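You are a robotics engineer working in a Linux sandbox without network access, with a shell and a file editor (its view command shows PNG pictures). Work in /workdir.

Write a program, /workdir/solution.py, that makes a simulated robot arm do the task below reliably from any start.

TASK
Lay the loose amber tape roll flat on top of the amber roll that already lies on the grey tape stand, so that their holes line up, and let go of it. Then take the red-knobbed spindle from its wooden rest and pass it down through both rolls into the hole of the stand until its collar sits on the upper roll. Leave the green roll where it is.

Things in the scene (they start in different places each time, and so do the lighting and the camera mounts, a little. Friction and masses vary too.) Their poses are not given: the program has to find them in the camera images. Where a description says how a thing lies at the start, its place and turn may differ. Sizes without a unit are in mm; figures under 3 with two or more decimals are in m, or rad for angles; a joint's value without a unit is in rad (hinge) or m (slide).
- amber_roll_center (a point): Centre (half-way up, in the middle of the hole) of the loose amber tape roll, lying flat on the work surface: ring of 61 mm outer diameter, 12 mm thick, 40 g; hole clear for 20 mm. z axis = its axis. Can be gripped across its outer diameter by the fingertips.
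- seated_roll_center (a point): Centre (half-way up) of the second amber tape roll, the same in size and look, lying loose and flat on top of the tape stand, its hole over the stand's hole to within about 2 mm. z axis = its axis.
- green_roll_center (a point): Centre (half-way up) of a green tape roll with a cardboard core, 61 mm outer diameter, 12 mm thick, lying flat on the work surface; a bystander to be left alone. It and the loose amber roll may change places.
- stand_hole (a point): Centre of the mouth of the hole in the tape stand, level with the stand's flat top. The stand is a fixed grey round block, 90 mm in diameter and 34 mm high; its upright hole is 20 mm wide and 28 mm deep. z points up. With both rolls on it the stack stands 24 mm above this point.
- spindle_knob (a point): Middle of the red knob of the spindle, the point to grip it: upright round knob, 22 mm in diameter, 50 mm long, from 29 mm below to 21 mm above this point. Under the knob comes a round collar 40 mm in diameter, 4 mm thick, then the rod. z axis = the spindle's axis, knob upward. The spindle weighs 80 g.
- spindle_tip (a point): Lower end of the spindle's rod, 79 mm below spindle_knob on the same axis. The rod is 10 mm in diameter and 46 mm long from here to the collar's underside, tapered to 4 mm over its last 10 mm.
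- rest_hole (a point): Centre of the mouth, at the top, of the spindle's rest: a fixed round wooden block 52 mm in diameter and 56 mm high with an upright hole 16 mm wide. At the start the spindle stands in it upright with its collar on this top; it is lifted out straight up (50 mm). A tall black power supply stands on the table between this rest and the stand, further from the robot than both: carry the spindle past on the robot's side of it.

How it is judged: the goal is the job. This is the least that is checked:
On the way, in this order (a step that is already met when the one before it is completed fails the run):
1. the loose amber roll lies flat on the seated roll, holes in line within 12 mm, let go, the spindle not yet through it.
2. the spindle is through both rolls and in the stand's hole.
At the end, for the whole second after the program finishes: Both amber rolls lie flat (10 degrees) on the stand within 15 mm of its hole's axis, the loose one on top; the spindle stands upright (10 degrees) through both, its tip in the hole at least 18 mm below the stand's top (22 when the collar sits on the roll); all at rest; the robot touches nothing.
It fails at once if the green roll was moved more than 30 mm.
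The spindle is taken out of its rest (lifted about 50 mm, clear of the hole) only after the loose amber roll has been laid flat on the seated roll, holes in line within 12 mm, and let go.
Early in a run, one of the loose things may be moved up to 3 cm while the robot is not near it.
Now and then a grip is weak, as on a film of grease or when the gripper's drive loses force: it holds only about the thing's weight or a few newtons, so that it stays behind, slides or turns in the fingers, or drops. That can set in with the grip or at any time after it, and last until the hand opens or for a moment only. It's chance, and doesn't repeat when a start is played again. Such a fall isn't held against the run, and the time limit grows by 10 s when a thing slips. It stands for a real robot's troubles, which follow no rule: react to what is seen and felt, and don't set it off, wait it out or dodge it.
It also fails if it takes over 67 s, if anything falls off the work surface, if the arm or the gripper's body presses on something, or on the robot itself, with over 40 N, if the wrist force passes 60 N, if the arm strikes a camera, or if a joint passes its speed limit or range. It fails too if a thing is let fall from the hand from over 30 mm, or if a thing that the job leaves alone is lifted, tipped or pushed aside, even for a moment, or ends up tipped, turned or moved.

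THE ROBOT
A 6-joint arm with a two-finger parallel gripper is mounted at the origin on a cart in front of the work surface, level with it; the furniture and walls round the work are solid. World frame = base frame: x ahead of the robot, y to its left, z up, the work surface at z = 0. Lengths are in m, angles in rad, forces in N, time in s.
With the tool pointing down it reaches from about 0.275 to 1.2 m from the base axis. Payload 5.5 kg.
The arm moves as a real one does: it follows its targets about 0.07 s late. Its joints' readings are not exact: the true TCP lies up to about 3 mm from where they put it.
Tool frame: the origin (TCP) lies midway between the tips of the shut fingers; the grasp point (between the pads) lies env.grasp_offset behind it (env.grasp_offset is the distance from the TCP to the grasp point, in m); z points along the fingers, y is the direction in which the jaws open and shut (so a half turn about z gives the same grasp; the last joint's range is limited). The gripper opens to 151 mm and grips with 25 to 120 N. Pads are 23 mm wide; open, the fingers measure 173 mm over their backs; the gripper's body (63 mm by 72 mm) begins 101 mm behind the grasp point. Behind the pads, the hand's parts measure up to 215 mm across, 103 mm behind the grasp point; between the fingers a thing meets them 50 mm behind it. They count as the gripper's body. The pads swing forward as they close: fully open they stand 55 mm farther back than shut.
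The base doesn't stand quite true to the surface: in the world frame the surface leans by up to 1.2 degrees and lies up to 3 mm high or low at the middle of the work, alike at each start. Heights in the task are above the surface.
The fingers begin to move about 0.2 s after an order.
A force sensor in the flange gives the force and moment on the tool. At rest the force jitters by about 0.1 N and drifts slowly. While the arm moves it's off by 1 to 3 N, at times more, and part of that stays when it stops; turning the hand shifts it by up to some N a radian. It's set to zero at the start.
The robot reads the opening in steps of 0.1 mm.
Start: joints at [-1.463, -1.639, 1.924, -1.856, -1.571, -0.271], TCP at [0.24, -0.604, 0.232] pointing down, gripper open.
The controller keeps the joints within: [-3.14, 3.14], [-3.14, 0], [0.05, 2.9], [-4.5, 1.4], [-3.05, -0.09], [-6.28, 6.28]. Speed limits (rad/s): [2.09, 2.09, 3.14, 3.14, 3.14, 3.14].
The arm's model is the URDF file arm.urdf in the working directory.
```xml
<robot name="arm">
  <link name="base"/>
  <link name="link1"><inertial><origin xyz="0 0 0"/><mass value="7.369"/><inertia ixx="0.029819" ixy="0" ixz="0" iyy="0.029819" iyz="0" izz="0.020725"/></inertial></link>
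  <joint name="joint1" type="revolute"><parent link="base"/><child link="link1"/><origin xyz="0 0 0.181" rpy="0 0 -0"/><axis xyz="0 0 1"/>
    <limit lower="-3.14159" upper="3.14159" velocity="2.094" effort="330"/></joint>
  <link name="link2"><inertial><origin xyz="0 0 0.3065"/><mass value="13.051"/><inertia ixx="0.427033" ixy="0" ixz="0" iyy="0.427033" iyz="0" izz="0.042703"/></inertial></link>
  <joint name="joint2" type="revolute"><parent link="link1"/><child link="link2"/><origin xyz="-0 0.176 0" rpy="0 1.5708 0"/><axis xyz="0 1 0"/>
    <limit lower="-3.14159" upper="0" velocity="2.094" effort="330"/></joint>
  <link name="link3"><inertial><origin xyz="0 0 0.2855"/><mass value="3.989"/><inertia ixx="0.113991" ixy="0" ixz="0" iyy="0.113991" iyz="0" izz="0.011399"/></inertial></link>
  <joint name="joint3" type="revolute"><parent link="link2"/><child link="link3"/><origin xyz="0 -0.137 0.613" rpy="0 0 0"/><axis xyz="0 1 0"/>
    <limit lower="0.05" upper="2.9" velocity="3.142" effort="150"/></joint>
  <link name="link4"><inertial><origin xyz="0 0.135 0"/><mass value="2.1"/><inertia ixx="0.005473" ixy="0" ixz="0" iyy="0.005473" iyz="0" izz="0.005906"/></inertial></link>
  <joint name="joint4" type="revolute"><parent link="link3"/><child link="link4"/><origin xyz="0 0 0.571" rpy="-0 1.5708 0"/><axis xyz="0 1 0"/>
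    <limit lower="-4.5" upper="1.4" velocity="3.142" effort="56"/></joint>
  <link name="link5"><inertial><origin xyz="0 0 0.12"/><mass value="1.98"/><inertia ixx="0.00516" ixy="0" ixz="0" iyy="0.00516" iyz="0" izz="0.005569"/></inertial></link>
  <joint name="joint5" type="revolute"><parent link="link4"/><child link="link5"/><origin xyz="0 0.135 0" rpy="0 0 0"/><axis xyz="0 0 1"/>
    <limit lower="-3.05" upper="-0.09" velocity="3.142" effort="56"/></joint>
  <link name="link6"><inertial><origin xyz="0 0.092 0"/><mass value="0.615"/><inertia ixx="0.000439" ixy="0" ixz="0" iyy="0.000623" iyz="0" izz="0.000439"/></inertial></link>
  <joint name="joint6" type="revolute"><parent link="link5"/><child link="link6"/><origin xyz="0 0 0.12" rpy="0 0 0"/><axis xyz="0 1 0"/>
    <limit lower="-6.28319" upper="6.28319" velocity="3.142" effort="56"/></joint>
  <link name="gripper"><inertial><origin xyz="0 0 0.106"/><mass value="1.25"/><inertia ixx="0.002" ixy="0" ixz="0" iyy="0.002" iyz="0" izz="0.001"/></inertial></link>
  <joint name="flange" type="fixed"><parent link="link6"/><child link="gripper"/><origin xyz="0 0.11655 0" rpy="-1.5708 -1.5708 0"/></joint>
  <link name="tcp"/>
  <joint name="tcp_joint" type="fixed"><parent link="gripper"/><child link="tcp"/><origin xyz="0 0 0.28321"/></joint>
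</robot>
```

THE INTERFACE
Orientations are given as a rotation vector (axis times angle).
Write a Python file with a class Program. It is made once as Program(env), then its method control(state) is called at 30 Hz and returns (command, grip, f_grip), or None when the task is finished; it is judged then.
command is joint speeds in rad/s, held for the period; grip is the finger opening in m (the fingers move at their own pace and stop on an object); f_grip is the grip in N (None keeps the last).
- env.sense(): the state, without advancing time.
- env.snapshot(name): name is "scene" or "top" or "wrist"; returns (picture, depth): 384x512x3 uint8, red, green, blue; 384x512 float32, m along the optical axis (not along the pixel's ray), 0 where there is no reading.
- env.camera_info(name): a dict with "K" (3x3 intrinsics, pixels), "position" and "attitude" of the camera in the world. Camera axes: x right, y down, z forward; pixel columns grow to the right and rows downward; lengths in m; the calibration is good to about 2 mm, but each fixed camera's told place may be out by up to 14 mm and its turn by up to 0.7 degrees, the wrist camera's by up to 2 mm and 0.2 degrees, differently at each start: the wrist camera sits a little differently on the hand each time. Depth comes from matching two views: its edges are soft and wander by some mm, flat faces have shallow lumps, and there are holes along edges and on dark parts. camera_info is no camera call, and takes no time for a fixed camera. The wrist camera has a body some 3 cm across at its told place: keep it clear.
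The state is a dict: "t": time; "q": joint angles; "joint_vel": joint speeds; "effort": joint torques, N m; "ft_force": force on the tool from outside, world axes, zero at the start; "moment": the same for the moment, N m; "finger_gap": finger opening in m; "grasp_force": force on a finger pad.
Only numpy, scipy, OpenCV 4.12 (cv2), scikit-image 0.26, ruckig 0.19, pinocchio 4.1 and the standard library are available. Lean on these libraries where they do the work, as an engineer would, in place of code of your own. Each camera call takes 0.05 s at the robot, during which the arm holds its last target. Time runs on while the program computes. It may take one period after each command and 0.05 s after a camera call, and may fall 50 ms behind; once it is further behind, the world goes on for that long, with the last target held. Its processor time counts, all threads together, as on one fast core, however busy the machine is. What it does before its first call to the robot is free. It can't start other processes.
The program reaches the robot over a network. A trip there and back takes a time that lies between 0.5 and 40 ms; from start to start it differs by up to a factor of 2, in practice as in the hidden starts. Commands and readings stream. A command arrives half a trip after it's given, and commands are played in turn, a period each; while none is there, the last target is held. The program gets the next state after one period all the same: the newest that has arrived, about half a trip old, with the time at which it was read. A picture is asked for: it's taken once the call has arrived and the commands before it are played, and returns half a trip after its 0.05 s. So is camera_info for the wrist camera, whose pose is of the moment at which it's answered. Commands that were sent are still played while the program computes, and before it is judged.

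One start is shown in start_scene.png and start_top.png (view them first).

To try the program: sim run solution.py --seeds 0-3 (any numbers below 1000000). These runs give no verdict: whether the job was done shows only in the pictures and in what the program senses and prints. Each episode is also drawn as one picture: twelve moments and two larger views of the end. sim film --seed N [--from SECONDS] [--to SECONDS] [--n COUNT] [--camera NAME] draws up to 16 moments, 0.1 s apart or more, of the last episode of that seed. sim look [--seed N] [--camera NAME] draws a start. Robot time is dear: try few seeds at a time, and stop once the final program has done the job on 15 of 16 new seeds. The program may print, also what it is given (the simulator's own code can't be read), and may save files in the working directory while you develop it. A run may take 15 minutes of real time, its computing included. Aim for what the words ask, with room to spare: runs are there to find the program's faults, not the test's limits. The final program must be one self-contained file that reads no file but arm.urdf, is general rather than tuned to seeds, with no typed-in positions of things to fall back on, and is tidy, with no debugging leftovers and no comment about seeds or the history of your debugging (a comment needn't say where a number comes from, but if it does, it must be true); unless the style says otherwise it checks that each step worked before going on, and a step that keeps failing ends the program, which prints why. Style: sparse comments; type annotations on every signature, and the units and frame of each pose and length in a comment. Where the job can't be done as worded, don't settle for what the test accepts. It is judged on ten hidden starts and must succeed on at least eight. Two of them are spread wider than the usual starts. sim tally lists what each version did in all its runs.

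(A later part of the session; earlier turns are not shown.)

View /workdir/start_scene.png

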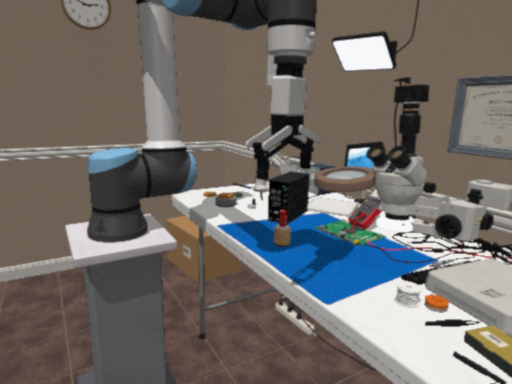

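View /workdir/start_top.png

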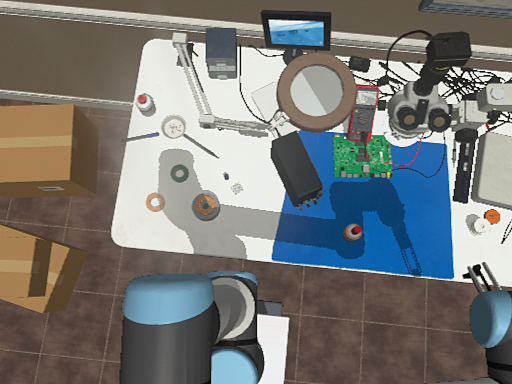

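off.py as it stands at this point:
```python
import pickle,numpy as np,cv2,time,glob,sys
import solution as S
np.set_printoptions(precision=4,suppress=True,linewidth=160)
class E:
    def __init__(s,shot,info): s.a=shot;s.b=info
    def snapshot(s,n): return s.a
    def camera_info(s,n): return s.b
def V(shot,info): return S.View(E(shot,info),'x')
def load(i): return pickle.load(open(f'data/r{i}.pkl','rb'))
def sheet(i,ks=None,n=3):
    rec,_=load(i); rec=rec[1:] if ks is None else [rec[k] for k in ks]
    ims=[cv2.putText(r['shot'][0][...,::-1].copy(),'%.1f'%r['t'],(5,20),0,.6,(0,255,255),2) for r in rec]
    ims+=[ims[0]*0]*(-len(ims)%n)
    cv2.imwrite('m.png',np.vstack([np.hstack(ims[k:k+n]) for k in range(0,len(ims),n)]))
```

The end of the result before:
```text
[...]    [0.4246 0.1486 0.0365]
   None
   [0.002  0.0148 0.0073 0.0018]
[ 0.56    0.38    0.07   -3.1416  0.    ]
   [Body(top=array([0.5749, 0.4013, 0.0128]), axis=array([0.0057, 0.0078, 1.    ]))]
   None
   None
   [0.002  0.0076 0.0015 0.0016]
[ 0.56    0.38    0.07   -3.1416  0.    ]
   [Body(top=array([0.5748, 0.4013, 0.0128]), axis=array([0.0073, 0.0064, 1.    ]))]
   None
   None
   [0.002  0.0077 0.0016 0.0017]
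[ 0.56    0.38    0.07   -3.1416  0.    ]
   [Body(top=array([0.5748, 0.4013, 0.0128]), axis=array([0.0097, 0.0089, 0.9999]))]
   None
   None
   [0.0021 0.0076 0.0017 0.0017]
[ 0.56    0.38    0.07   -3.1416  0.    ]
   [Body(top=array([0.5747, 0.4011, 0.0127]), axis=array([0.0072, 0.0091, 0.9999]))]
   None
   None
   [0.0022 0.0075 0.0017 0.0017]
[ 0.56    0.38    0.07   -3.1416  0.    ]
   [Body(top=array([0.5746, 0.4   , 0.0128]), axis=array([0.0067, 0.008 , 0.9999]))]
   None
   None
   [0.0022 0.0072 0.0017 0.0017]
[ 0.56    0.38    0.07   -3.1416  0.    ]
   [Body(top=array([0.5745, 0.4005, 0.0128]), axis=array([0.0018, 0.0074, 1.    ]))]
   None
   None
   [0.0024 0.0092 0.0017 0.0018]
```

```bash
cd /workdir; cat solution.py devtail.py > dev.py; sim run dev.py --seeds 2-3
```

```text
seed 2: ran (23.96 s, 0.19 s of it while the program computed)
  peaks (forces smoothed over 0.04 s; joint_speed as a share of its limit): {'wrist_N': 15.71, 'joint_speed': 0.76}
  printed:
       3.0 find_hole [8ms] tcp [461.1 148.2 115. ] [-3.14  0.  ] -> [425.1 149.1  36.7]
       3.0 find_rolls [12ms] tcp [461.1 148.2 115. ] [-3.14  0.  ] -> [425.6 146.8  49.2] tilt 0.6 hd 51; [574.5 400.9  12. ] tilt 0.4 hd 72
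       4.5 find_rolls [8ms] tcp [599.5 400.9  97.7] [-3.14  0.  ] -> [575.2 401.7  13.2] tilt 0.4 hd 48
       8.5 find_rolls [20ms] tcp [425.4 148.   87.7] [-3.14  0.  ] -> [425.2 149.  101. ] tilt 0.5 hd 89; [425.9 147.7  48.8] tilt 0.6 hd 52
       11.3 find_hole [8ms] tcp [450.1 149.1 117.7] [-3.14  0.  ] -> [425.1 149.1  36.6]
       11.3 find_rolls [8ms] tcp [450.1 149.1 117.7] [-3.14  0.  ] -> [425.4 147.8  61.4] tilt 0.5 hd 52
     11.3 s: stacking the rolls: done
       13.3 find_spindle [35ms] tcp [ 426.  -294.8  157.6] [-3.14  0.  ] -> [ 404.2 -299.1  116.8] tilt 2.5 hd 170
       13.5 find_spindle [36ms] tcp [ 426.  -294.8  157.6] [-3.14  0.  ] -> [ 404.1 -298.1  116.6] tilt 2.5 hd 161
       16.6 find_spindle [20ms] tcp [ 404.1 -298.1  132.6] [-3.14  0.  ] -> [ 404.1 -298.1  176.1] tilt 2.0 hd -166
       18.4 find_spindle [20ms] tcp [425.  149.  139.2] [-3.14  0.  ] -> [424.7 149.1 182.4] tilt 2.4 hd -176
       22.5 find_spindle [32ms] tcp [450.1 149.1 157.6] [-3.14  0.  ] -> [425.7 150.4 115.3] tilt 2.1 hd 103
     22.5 s: seating the spindle: done
    saved 25000774
seed 3: stopped at 12.05 s: the force at the wrist passed 60 N (12.05 s, 0.16 s of it while the program computed)
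  peaks (forces smoothed over 0.04 s; joint_speed as a share of its limit): {'wrist_N': 90.7, 'joint_speed': 0.79}
  printed:
       2.8 find_hole [8ms] tcp [480.1 -13.3 115. ] [-3.14  0.  ] -> [4.548e+02 4.000e-01 3.710e+01]
       2.8 find_rolls [12ms] tcp [480.1 -13.3 115. ] [-3.14  0.  ] -> [454.6  -1.3  49.7] tilt 0.7 hd 56; [543.  223.7  12.2] tilt 0.6 hd 81
       4.2 find_rolls [11ms] tcp [568.  223.7  98.1] [-3.14  0.  ] -> [543.3 222.7  13.7] tilt 0.9 hd 72
       8.2 find_rolls [16ms] tcp [454.7  -0.5  88.1] [-3.14  0.  ] -> [ 4.538e+02 -3.000e-01  1.020e+02] tilt 0.8 hd 77; [455.1  -2.4  49.5] tilt 1.1 hd 77
       11.1 find_hole [8ms] tcp [4.798e+02 4.000e-01 1.181e+02] [-3.14  0.  ] -> [4.548e+02 4.000e-01 3.710e+01]
       11.1 find_rolls [8ms] tcp [4.798e+02 4.000e-01 1.181e+02] [-3.14  0.  ] -> [ 4.555e+02 -3.000e-01  6.200e+01] tilt 1.0 hd 63
     11.1 s: stacking the rolls: done
seed 2 drawn, picture: /workdir/pics/film_7_2.png
seed 3 drawn, picture: /workdir/pics/film_7_3.png
2 run
```

```bash
cd /workdir; sim film --seed 3 --from 11.3 --to 12.1 --n 8 --camera top;  sim film --seed 3 --from 11.3 --to 12.1 --n 8; python -c "
from off import *
sheet(25000774)
rec,log=load(25000774)
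for s,p,g in log:
  if 5.5<s['t']<10.6 or 14<s['t']<15.7 or 20<s['t']<22: print(round(s['t'],2),round(p[2]*1e3,1),np.round(s['ft_force'],1),g,round(s['finger_gap'],4),round(s['grasp_force'],1))
" | awk 'NR%2'
```

View /workdir/pics/film_7_3.png

View /workdir/m.png

```text
picture: /workdir/pics/part_0_3.png
picture: /workdir/pics/part_1_3.png
5.53 20.5 [-3.3 -0.5 -1. ] 0.085 0.085 0.0
5.59 19.4 [-2.9 -0.3  0.1] 0.085 0.085 0.0
5.66 15.8 [-2.7 -0.6  0.9] 0.085 0.085 0.0
5.72 10.9 [-2.1 -0.8  1.8] 0.085 0.085 0.0
5.79 5.8 [-2.4 -0.1  0.5] 0.085 0.085 0.0
5.86 1.2 [-2.8 -1.4  0.5] 0.085 0.085 0.0
5.92 -1.1 [-3.3 -1.   0.3] 0.085 0.085 0.0
5.99 -1.4 [-2.6 -0.5 -0.7] 0.085 0.085 0.0
6.06 -1.4 [-2.6 -0.6 -0.1] 0.051 0.085 0.0
6.12 -1.4 [-2.3 -0.3  0.1] 0.051 0.085 0.0
6.19 -1.4 [-2.6 -0.2  0.4] 0.051 0.085 0.0
6.26 -1.4 [-2.  -0.5  0.1] 0.051 0.0824 0.0
6.33 -1.4 [-2.2 -0.5 -0. ] 0.051 0.072 0.0
6.39 -1.4 [-2.2 -0.1 -0.1] 0.051 0.0614 0.0
6.46 -1.4 [-3.7 -0.6  7.2] 0.051 0.0577 53.2
6.53 -1.4 [-3.5 -0.5  8.1] 0.051 0.0577 53.3
6.59 -0.1 [-3.  -0.1  7.3] 0.051 0.0577 53.2
6.66 4.7 [-2.6 -0.7 -1.2] 0.051 0.0576 55.4
6.72 14.1 [-2.   0.2 -3. ] 0.051 0.0576 55.5
6.79 26.6 [-1.8 -0.1 -3.1] 0.051 0.0576 55.5
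6.86 39.8 [-2.  -0.2 -1.4] 0.051 0.0576 55.5
6.92 53.1 [-2.  -0.6  0. ] 0.051 0.0576 55.5
6.99 66.2 [-2.2 -1.2 -0.6] 0.051 0.0576 55.5
7.06 77.4 [-2.3 -0.5 -0.9] 0.051 0.0576 55.5
7.12 84.6 [-1.6 -0.3  0.5] 0.051 0.0576 55.5
7.19 87.3 [-2.3 -0.4  1.3] 0.051 0.0576 55.5
7.26 87.7 [-2.8 -0.7  1. ] 0.051 0.0576 55.5
7.33 87.7 [-2.8 -0.5 -0.2] 0.051 0.0576 55.5
7.39 87.7 [-2.6  0.1 -0.9] 0.051 0.0576 55.5
7.46 87.7 [-1.8  1.  -0.9] 0.051 0.0576 55.5
7.53 87.7 [-0.6  1.7  0.1] 0.051 0.0576 55.5
7.59 87.7 [-0.3  1.5  0.4] 0.051 0.0576 55.5
7.66 87.7 [ 0.2  1.4 -0.6] 0.051 0.0576 55.5
7.72 87.7 [-1.5  0.9 -2.1] 0.051 0.0576 55.5
7.79 87.7 [-2.   1.7 -0.8] 0.051 0.0576 55.5
7.86 87.7 [-3.6 -0.7 -0.2] 0.051 0.0576 55.5
7.92 87.7 [-3.3 -0.9  0.4] 0.051 0.0576 55.5
7.99 87.7 [-4.  0.  0.] 0.051 0.0576 55.5
8.06 87.7 [-3.8 -1.6  0.9] 0.051 0.0576 55.5
8.12 87.7 [-3.3 -2.1  1. ] 0.051 0.0576 55.5
8.19 87.7 [-2.8 -2.9 -0.3] 0.051 0.0576 55.5
8.26 87.7 [-3.6 -2.2 -1.2] 0.051 0.0576 55.5
8.32 87.7 [-3.2 -2.1 -0.6] 0.051 0.0576 55.5
8.39 87.7 [-2.5 -1.4 -0.7] 0.051 0.0576 55.5
8.46 87.7 [-1.7 -0.5 -0.7] 0.051 0.0576 55.5
8.6 86.6 [-1.9 -0.5 -0.5] 0.051 0.0576 55.5
8.67 82.9 [-1.9 -0.4  0.2] 0.051 0.0576 55.5
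8.73 77.9 [-1.6 -0.7 -0.4] 0.051 0.0576 55.5
8.8 72.8 [-1.9 -1.1  0.5] 0.051 0.0576 55.5
8.87 67.8 [-2.4 -0.3  0.4] 0.051 0.0576 55.5
8.93 63.8 [-2.2 -0.2 -0.8] 0.051 0.0576 55.5
9.0 60.4 [-3.  -0.5 -0.5] 0.051 0.0576 55.5
9.07 56.5 [-2.5 -0.8 -0.4] 0.051 0.0576 55.5
9.13 53.2 [-2.6 -1.3 -0.6] 0.051 0.0576 55.5
9.2 52.0 [-2.4 -0.5 -1.4] 0.051 0.0576 55.5
9.27 52.0 [-2.3 -0.8 -1.5] 0.051 0.0576 55.5
9.33 52.0 [-2.6 -0.8 -0.8] 0.051 0.0576 55.5
9.4 51.6 [-2.5 -0.6 -0.3] 0.051 0.0576 55.5
9.47 50.7 [-2.5 -0.7 -0. ] 0.051 0.0576 55.5
9.53 49.7 [-2.6 -1.1  0. ] 0.051 0.0576 55.5
9.6 48.7 [-2.6 -1.  -0.3] 0.051 0.0576 55.5
9.67 47.8 [-2.5 -0.4  0.1] 0.051 0.0576 55.5
9.73 46.8 [-2.6 -0.9 -0.2] 0.051 0.0576 55.5
9.8 47.5 [-6.3 -0.4 17.3] 0.051 0.0576 56.0
9.87 48.5 [-1.4  0.1  4.3] 0.051 0.0576 54.8
9.93 48.7 [-3.  -0.9 -1. ] 0.085 0.0576 55.5
10.0 48.7 [-2.7 -0.6 -0.2] 0.085 0.0576 55.5
10.07 48.7 [-2.7 -0.9 -0.6] 0.085 0.0576 55.5
10.13 48.7 [-2.6 -0.8 -0.7] 0.085 0.0576 55.5
10.2 48.7 [-2.7 -0.8  0.1] 0.085 0.0653 0.0
10.27 48.7 [-2.5 -0.8 -0.2] 0.085 0.0759 0.0
10.33 48.8 [-2.6 -0.6 -0.1] 0.085 0.0846 0.0
10.4 50.0 [-2.6 -0.6 -0.4] 0.085 0.085 0.0
10.47 54.5 [-2.7 -0.7 -1.1] 0.085 0.085 0.0
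10.53 63.8 [-2.6 -0.5 -2.1] 0.085 0.085 0.0
14.03 144.5 [-3.3 -0.9  1.2] 0.05 0.05 0.0
14.1 135.8 [-2.1 -0.9  1.3] 0.05 0.05 0.0
14.17 128.2 [-1.1 -0.8  1.2] 0.05 0.05 0.0
14.23 123.9 [-2.7 -0.3 -0.8] 0.05 0.05 0.0
14.3 122.7 [-2.1  0.3 -1.1] 0.05 0.05 0.0
14.37 122.6 [-2.2 -0.6 -1. ] 0.05 0.05 0.0
14.43 121.4 [-2.5 -0.6  0. ] 0.05 0.05 0.0
14.5 117.4 [-2.5 -0.8  1.1] 0.05 0.05 0.0
14.57 112.2 [-2.7 -0.   1.8] 0.05 0.05 0.0
14.63 106.9 [-2.4 -0.3  1.1] 0.05 0.05 0.0
14.7 101.6 [-2.2 -0.7  0.4] 0.05 0.05 0.0
14.77 96.3 [-2.8  0.1  0.2] 0.05 0.05 0.0
14.83 91.0 [-3.1 -0.7  0.3] 0.05 0.05 0.0
14.9 85.8 [-2.4 -0.5  0.3] 0.05 0.05 0.0
14.97 80.5 [-3.  -0.5  0.9] 0.05 0.05 0.0
15.03 75.6 [-3.  -0.9  0.5] 0.05 0.05 0.0
15.1 73.0 [-3.6  0.3  0.1] 0.05 0.05 0.0
15.17 72.6 [-3.2 -0.3 -0.9] 0.05 0.05 0.0
15.23 72.6 [-2.6 -0.6 -0.2] 0.011999999999999999 0.05 0.0
15.3 72.6 [-2.4 -0.4  0.2] 0.011999999999999999 0.05 0.0
15.37 72.6 [-2.4 -0.3  0.4] 0.011999999999999999 0.05 0.0
15.43 72.6 [-2.4 -0.5  0.4] 0.011999999999999999 0.0474 0.0
15.5 72.6 [-2.4 -0.3  0.5] 0.011999999999999999 0.0371 0.0
15.57 72.6 [-2.4 -0.1  0.4] 0.011999999999999999 0.0264 0.0
15.63 72.6 [-2.4 -0.2  4.3] 0.011999999999999999 0.0198 49.8
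20.01 87.5 [-2.7 -1.  -0.9] 0.011999999999999999 0.0198 49.7
20.07 85.1 [-2.7 -0.9 -0.8] 0.011999999999999999 0.0198 49.7
20.14 82.6 [-2.3 -0.4 -0.6] 0.011999999999999999 0.0198 49.7
20.21 80.2 [-2.7 -0.2 -0.9] 0.011999999999999999 0.0198 49.7
20.27 77.7 [-2.5 -0.4 -0.8] 0.011999999999999999 0.0198 49.7
20.34 75.7 [-2.3 -1.1 -0.8] 0.011999999999999999 0.0198 49.7
20.41 75.4 [-2.3 -0.7 -1.3] 0.011999999999999999 0.0198 49.7
20.48 75.4 [-2.2 -0.6 -1.1] 0.011999999999999999 0.0198 49.7
20.54 75.3 [-2.  -0.7 -0.9] 0.011999999999999999 0.0198 49.7
20.61 74.6 [-2.2 -0.5 -0.5] 0.011999999999999999 0.0198 49.7
20.68 73.6 [-2.3 -0.4 -0.5] 0.011999999999999999 0.0198 49.7
20.74 72.6 [-2.6 -0.6 -0.4] 0.011999999999999999 0.0198 49.7
20.81 71.6 [-2.7 -0.6 -0.7] 0.011999999999999999 0.0198 49.7
20.88 70.7 [-2.5 -0.7 -0.5] 0.011999999999999999 0.0198 49.7
20.94 71.4 [-5.5 -0.2 18. ] 0.011999999999999999 0.0198 52.0
21.01 72.4 [-2.4 -0.2  9.1] 0.011999999999999999 0.0198 51.0
21.07 72.6 [-2.4  0.1 -1. ] 0.05 0.0198 49.7
21.14 72.6 [-2.4 -0.1 -0.9] 0.05 0.0198 49.7
21.21 72.6 [-2.6 -0.3 -0.6] 0.05 0.0198 49.7
21.27 72.6 [-2.6 -0.1 -0.9] 0.05 0.0198 49.7
21.34 72.6 [-2.5 -0.3 -0. ] 0.05 0.0274 0.0
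21.41 72.6 [-2.5 -0.5 -0.1] 0.05 0.038 0.0
21.48 72.6 [-2.6 -0.2 -0. ] 0.05 0.0485 0.0
21.54 73.0 [-2.2 -0.1 -0.1] 0.05 0.05 0.0
21.61 75.4 [-2.5 -0.3 -0.6] 0.05 0.05 0.0
21.68 81.9 [-2.4 -0.5 -1. ] 0.05 0.05 0.0
21.74 93.1 [-2.6 -0.3 -1.9] 0.05 0.05 0.0
21.81 107.4 [-2.4 -1.3 -2.7] 0.05 0.05 0.0
21.88 122.8 [-1.6 -2.1 -0.5] 0.05 0.05 0.0
21.94 137.1 [-2.3 -1.9 -0.1] 0.05 0.05 0.0
```

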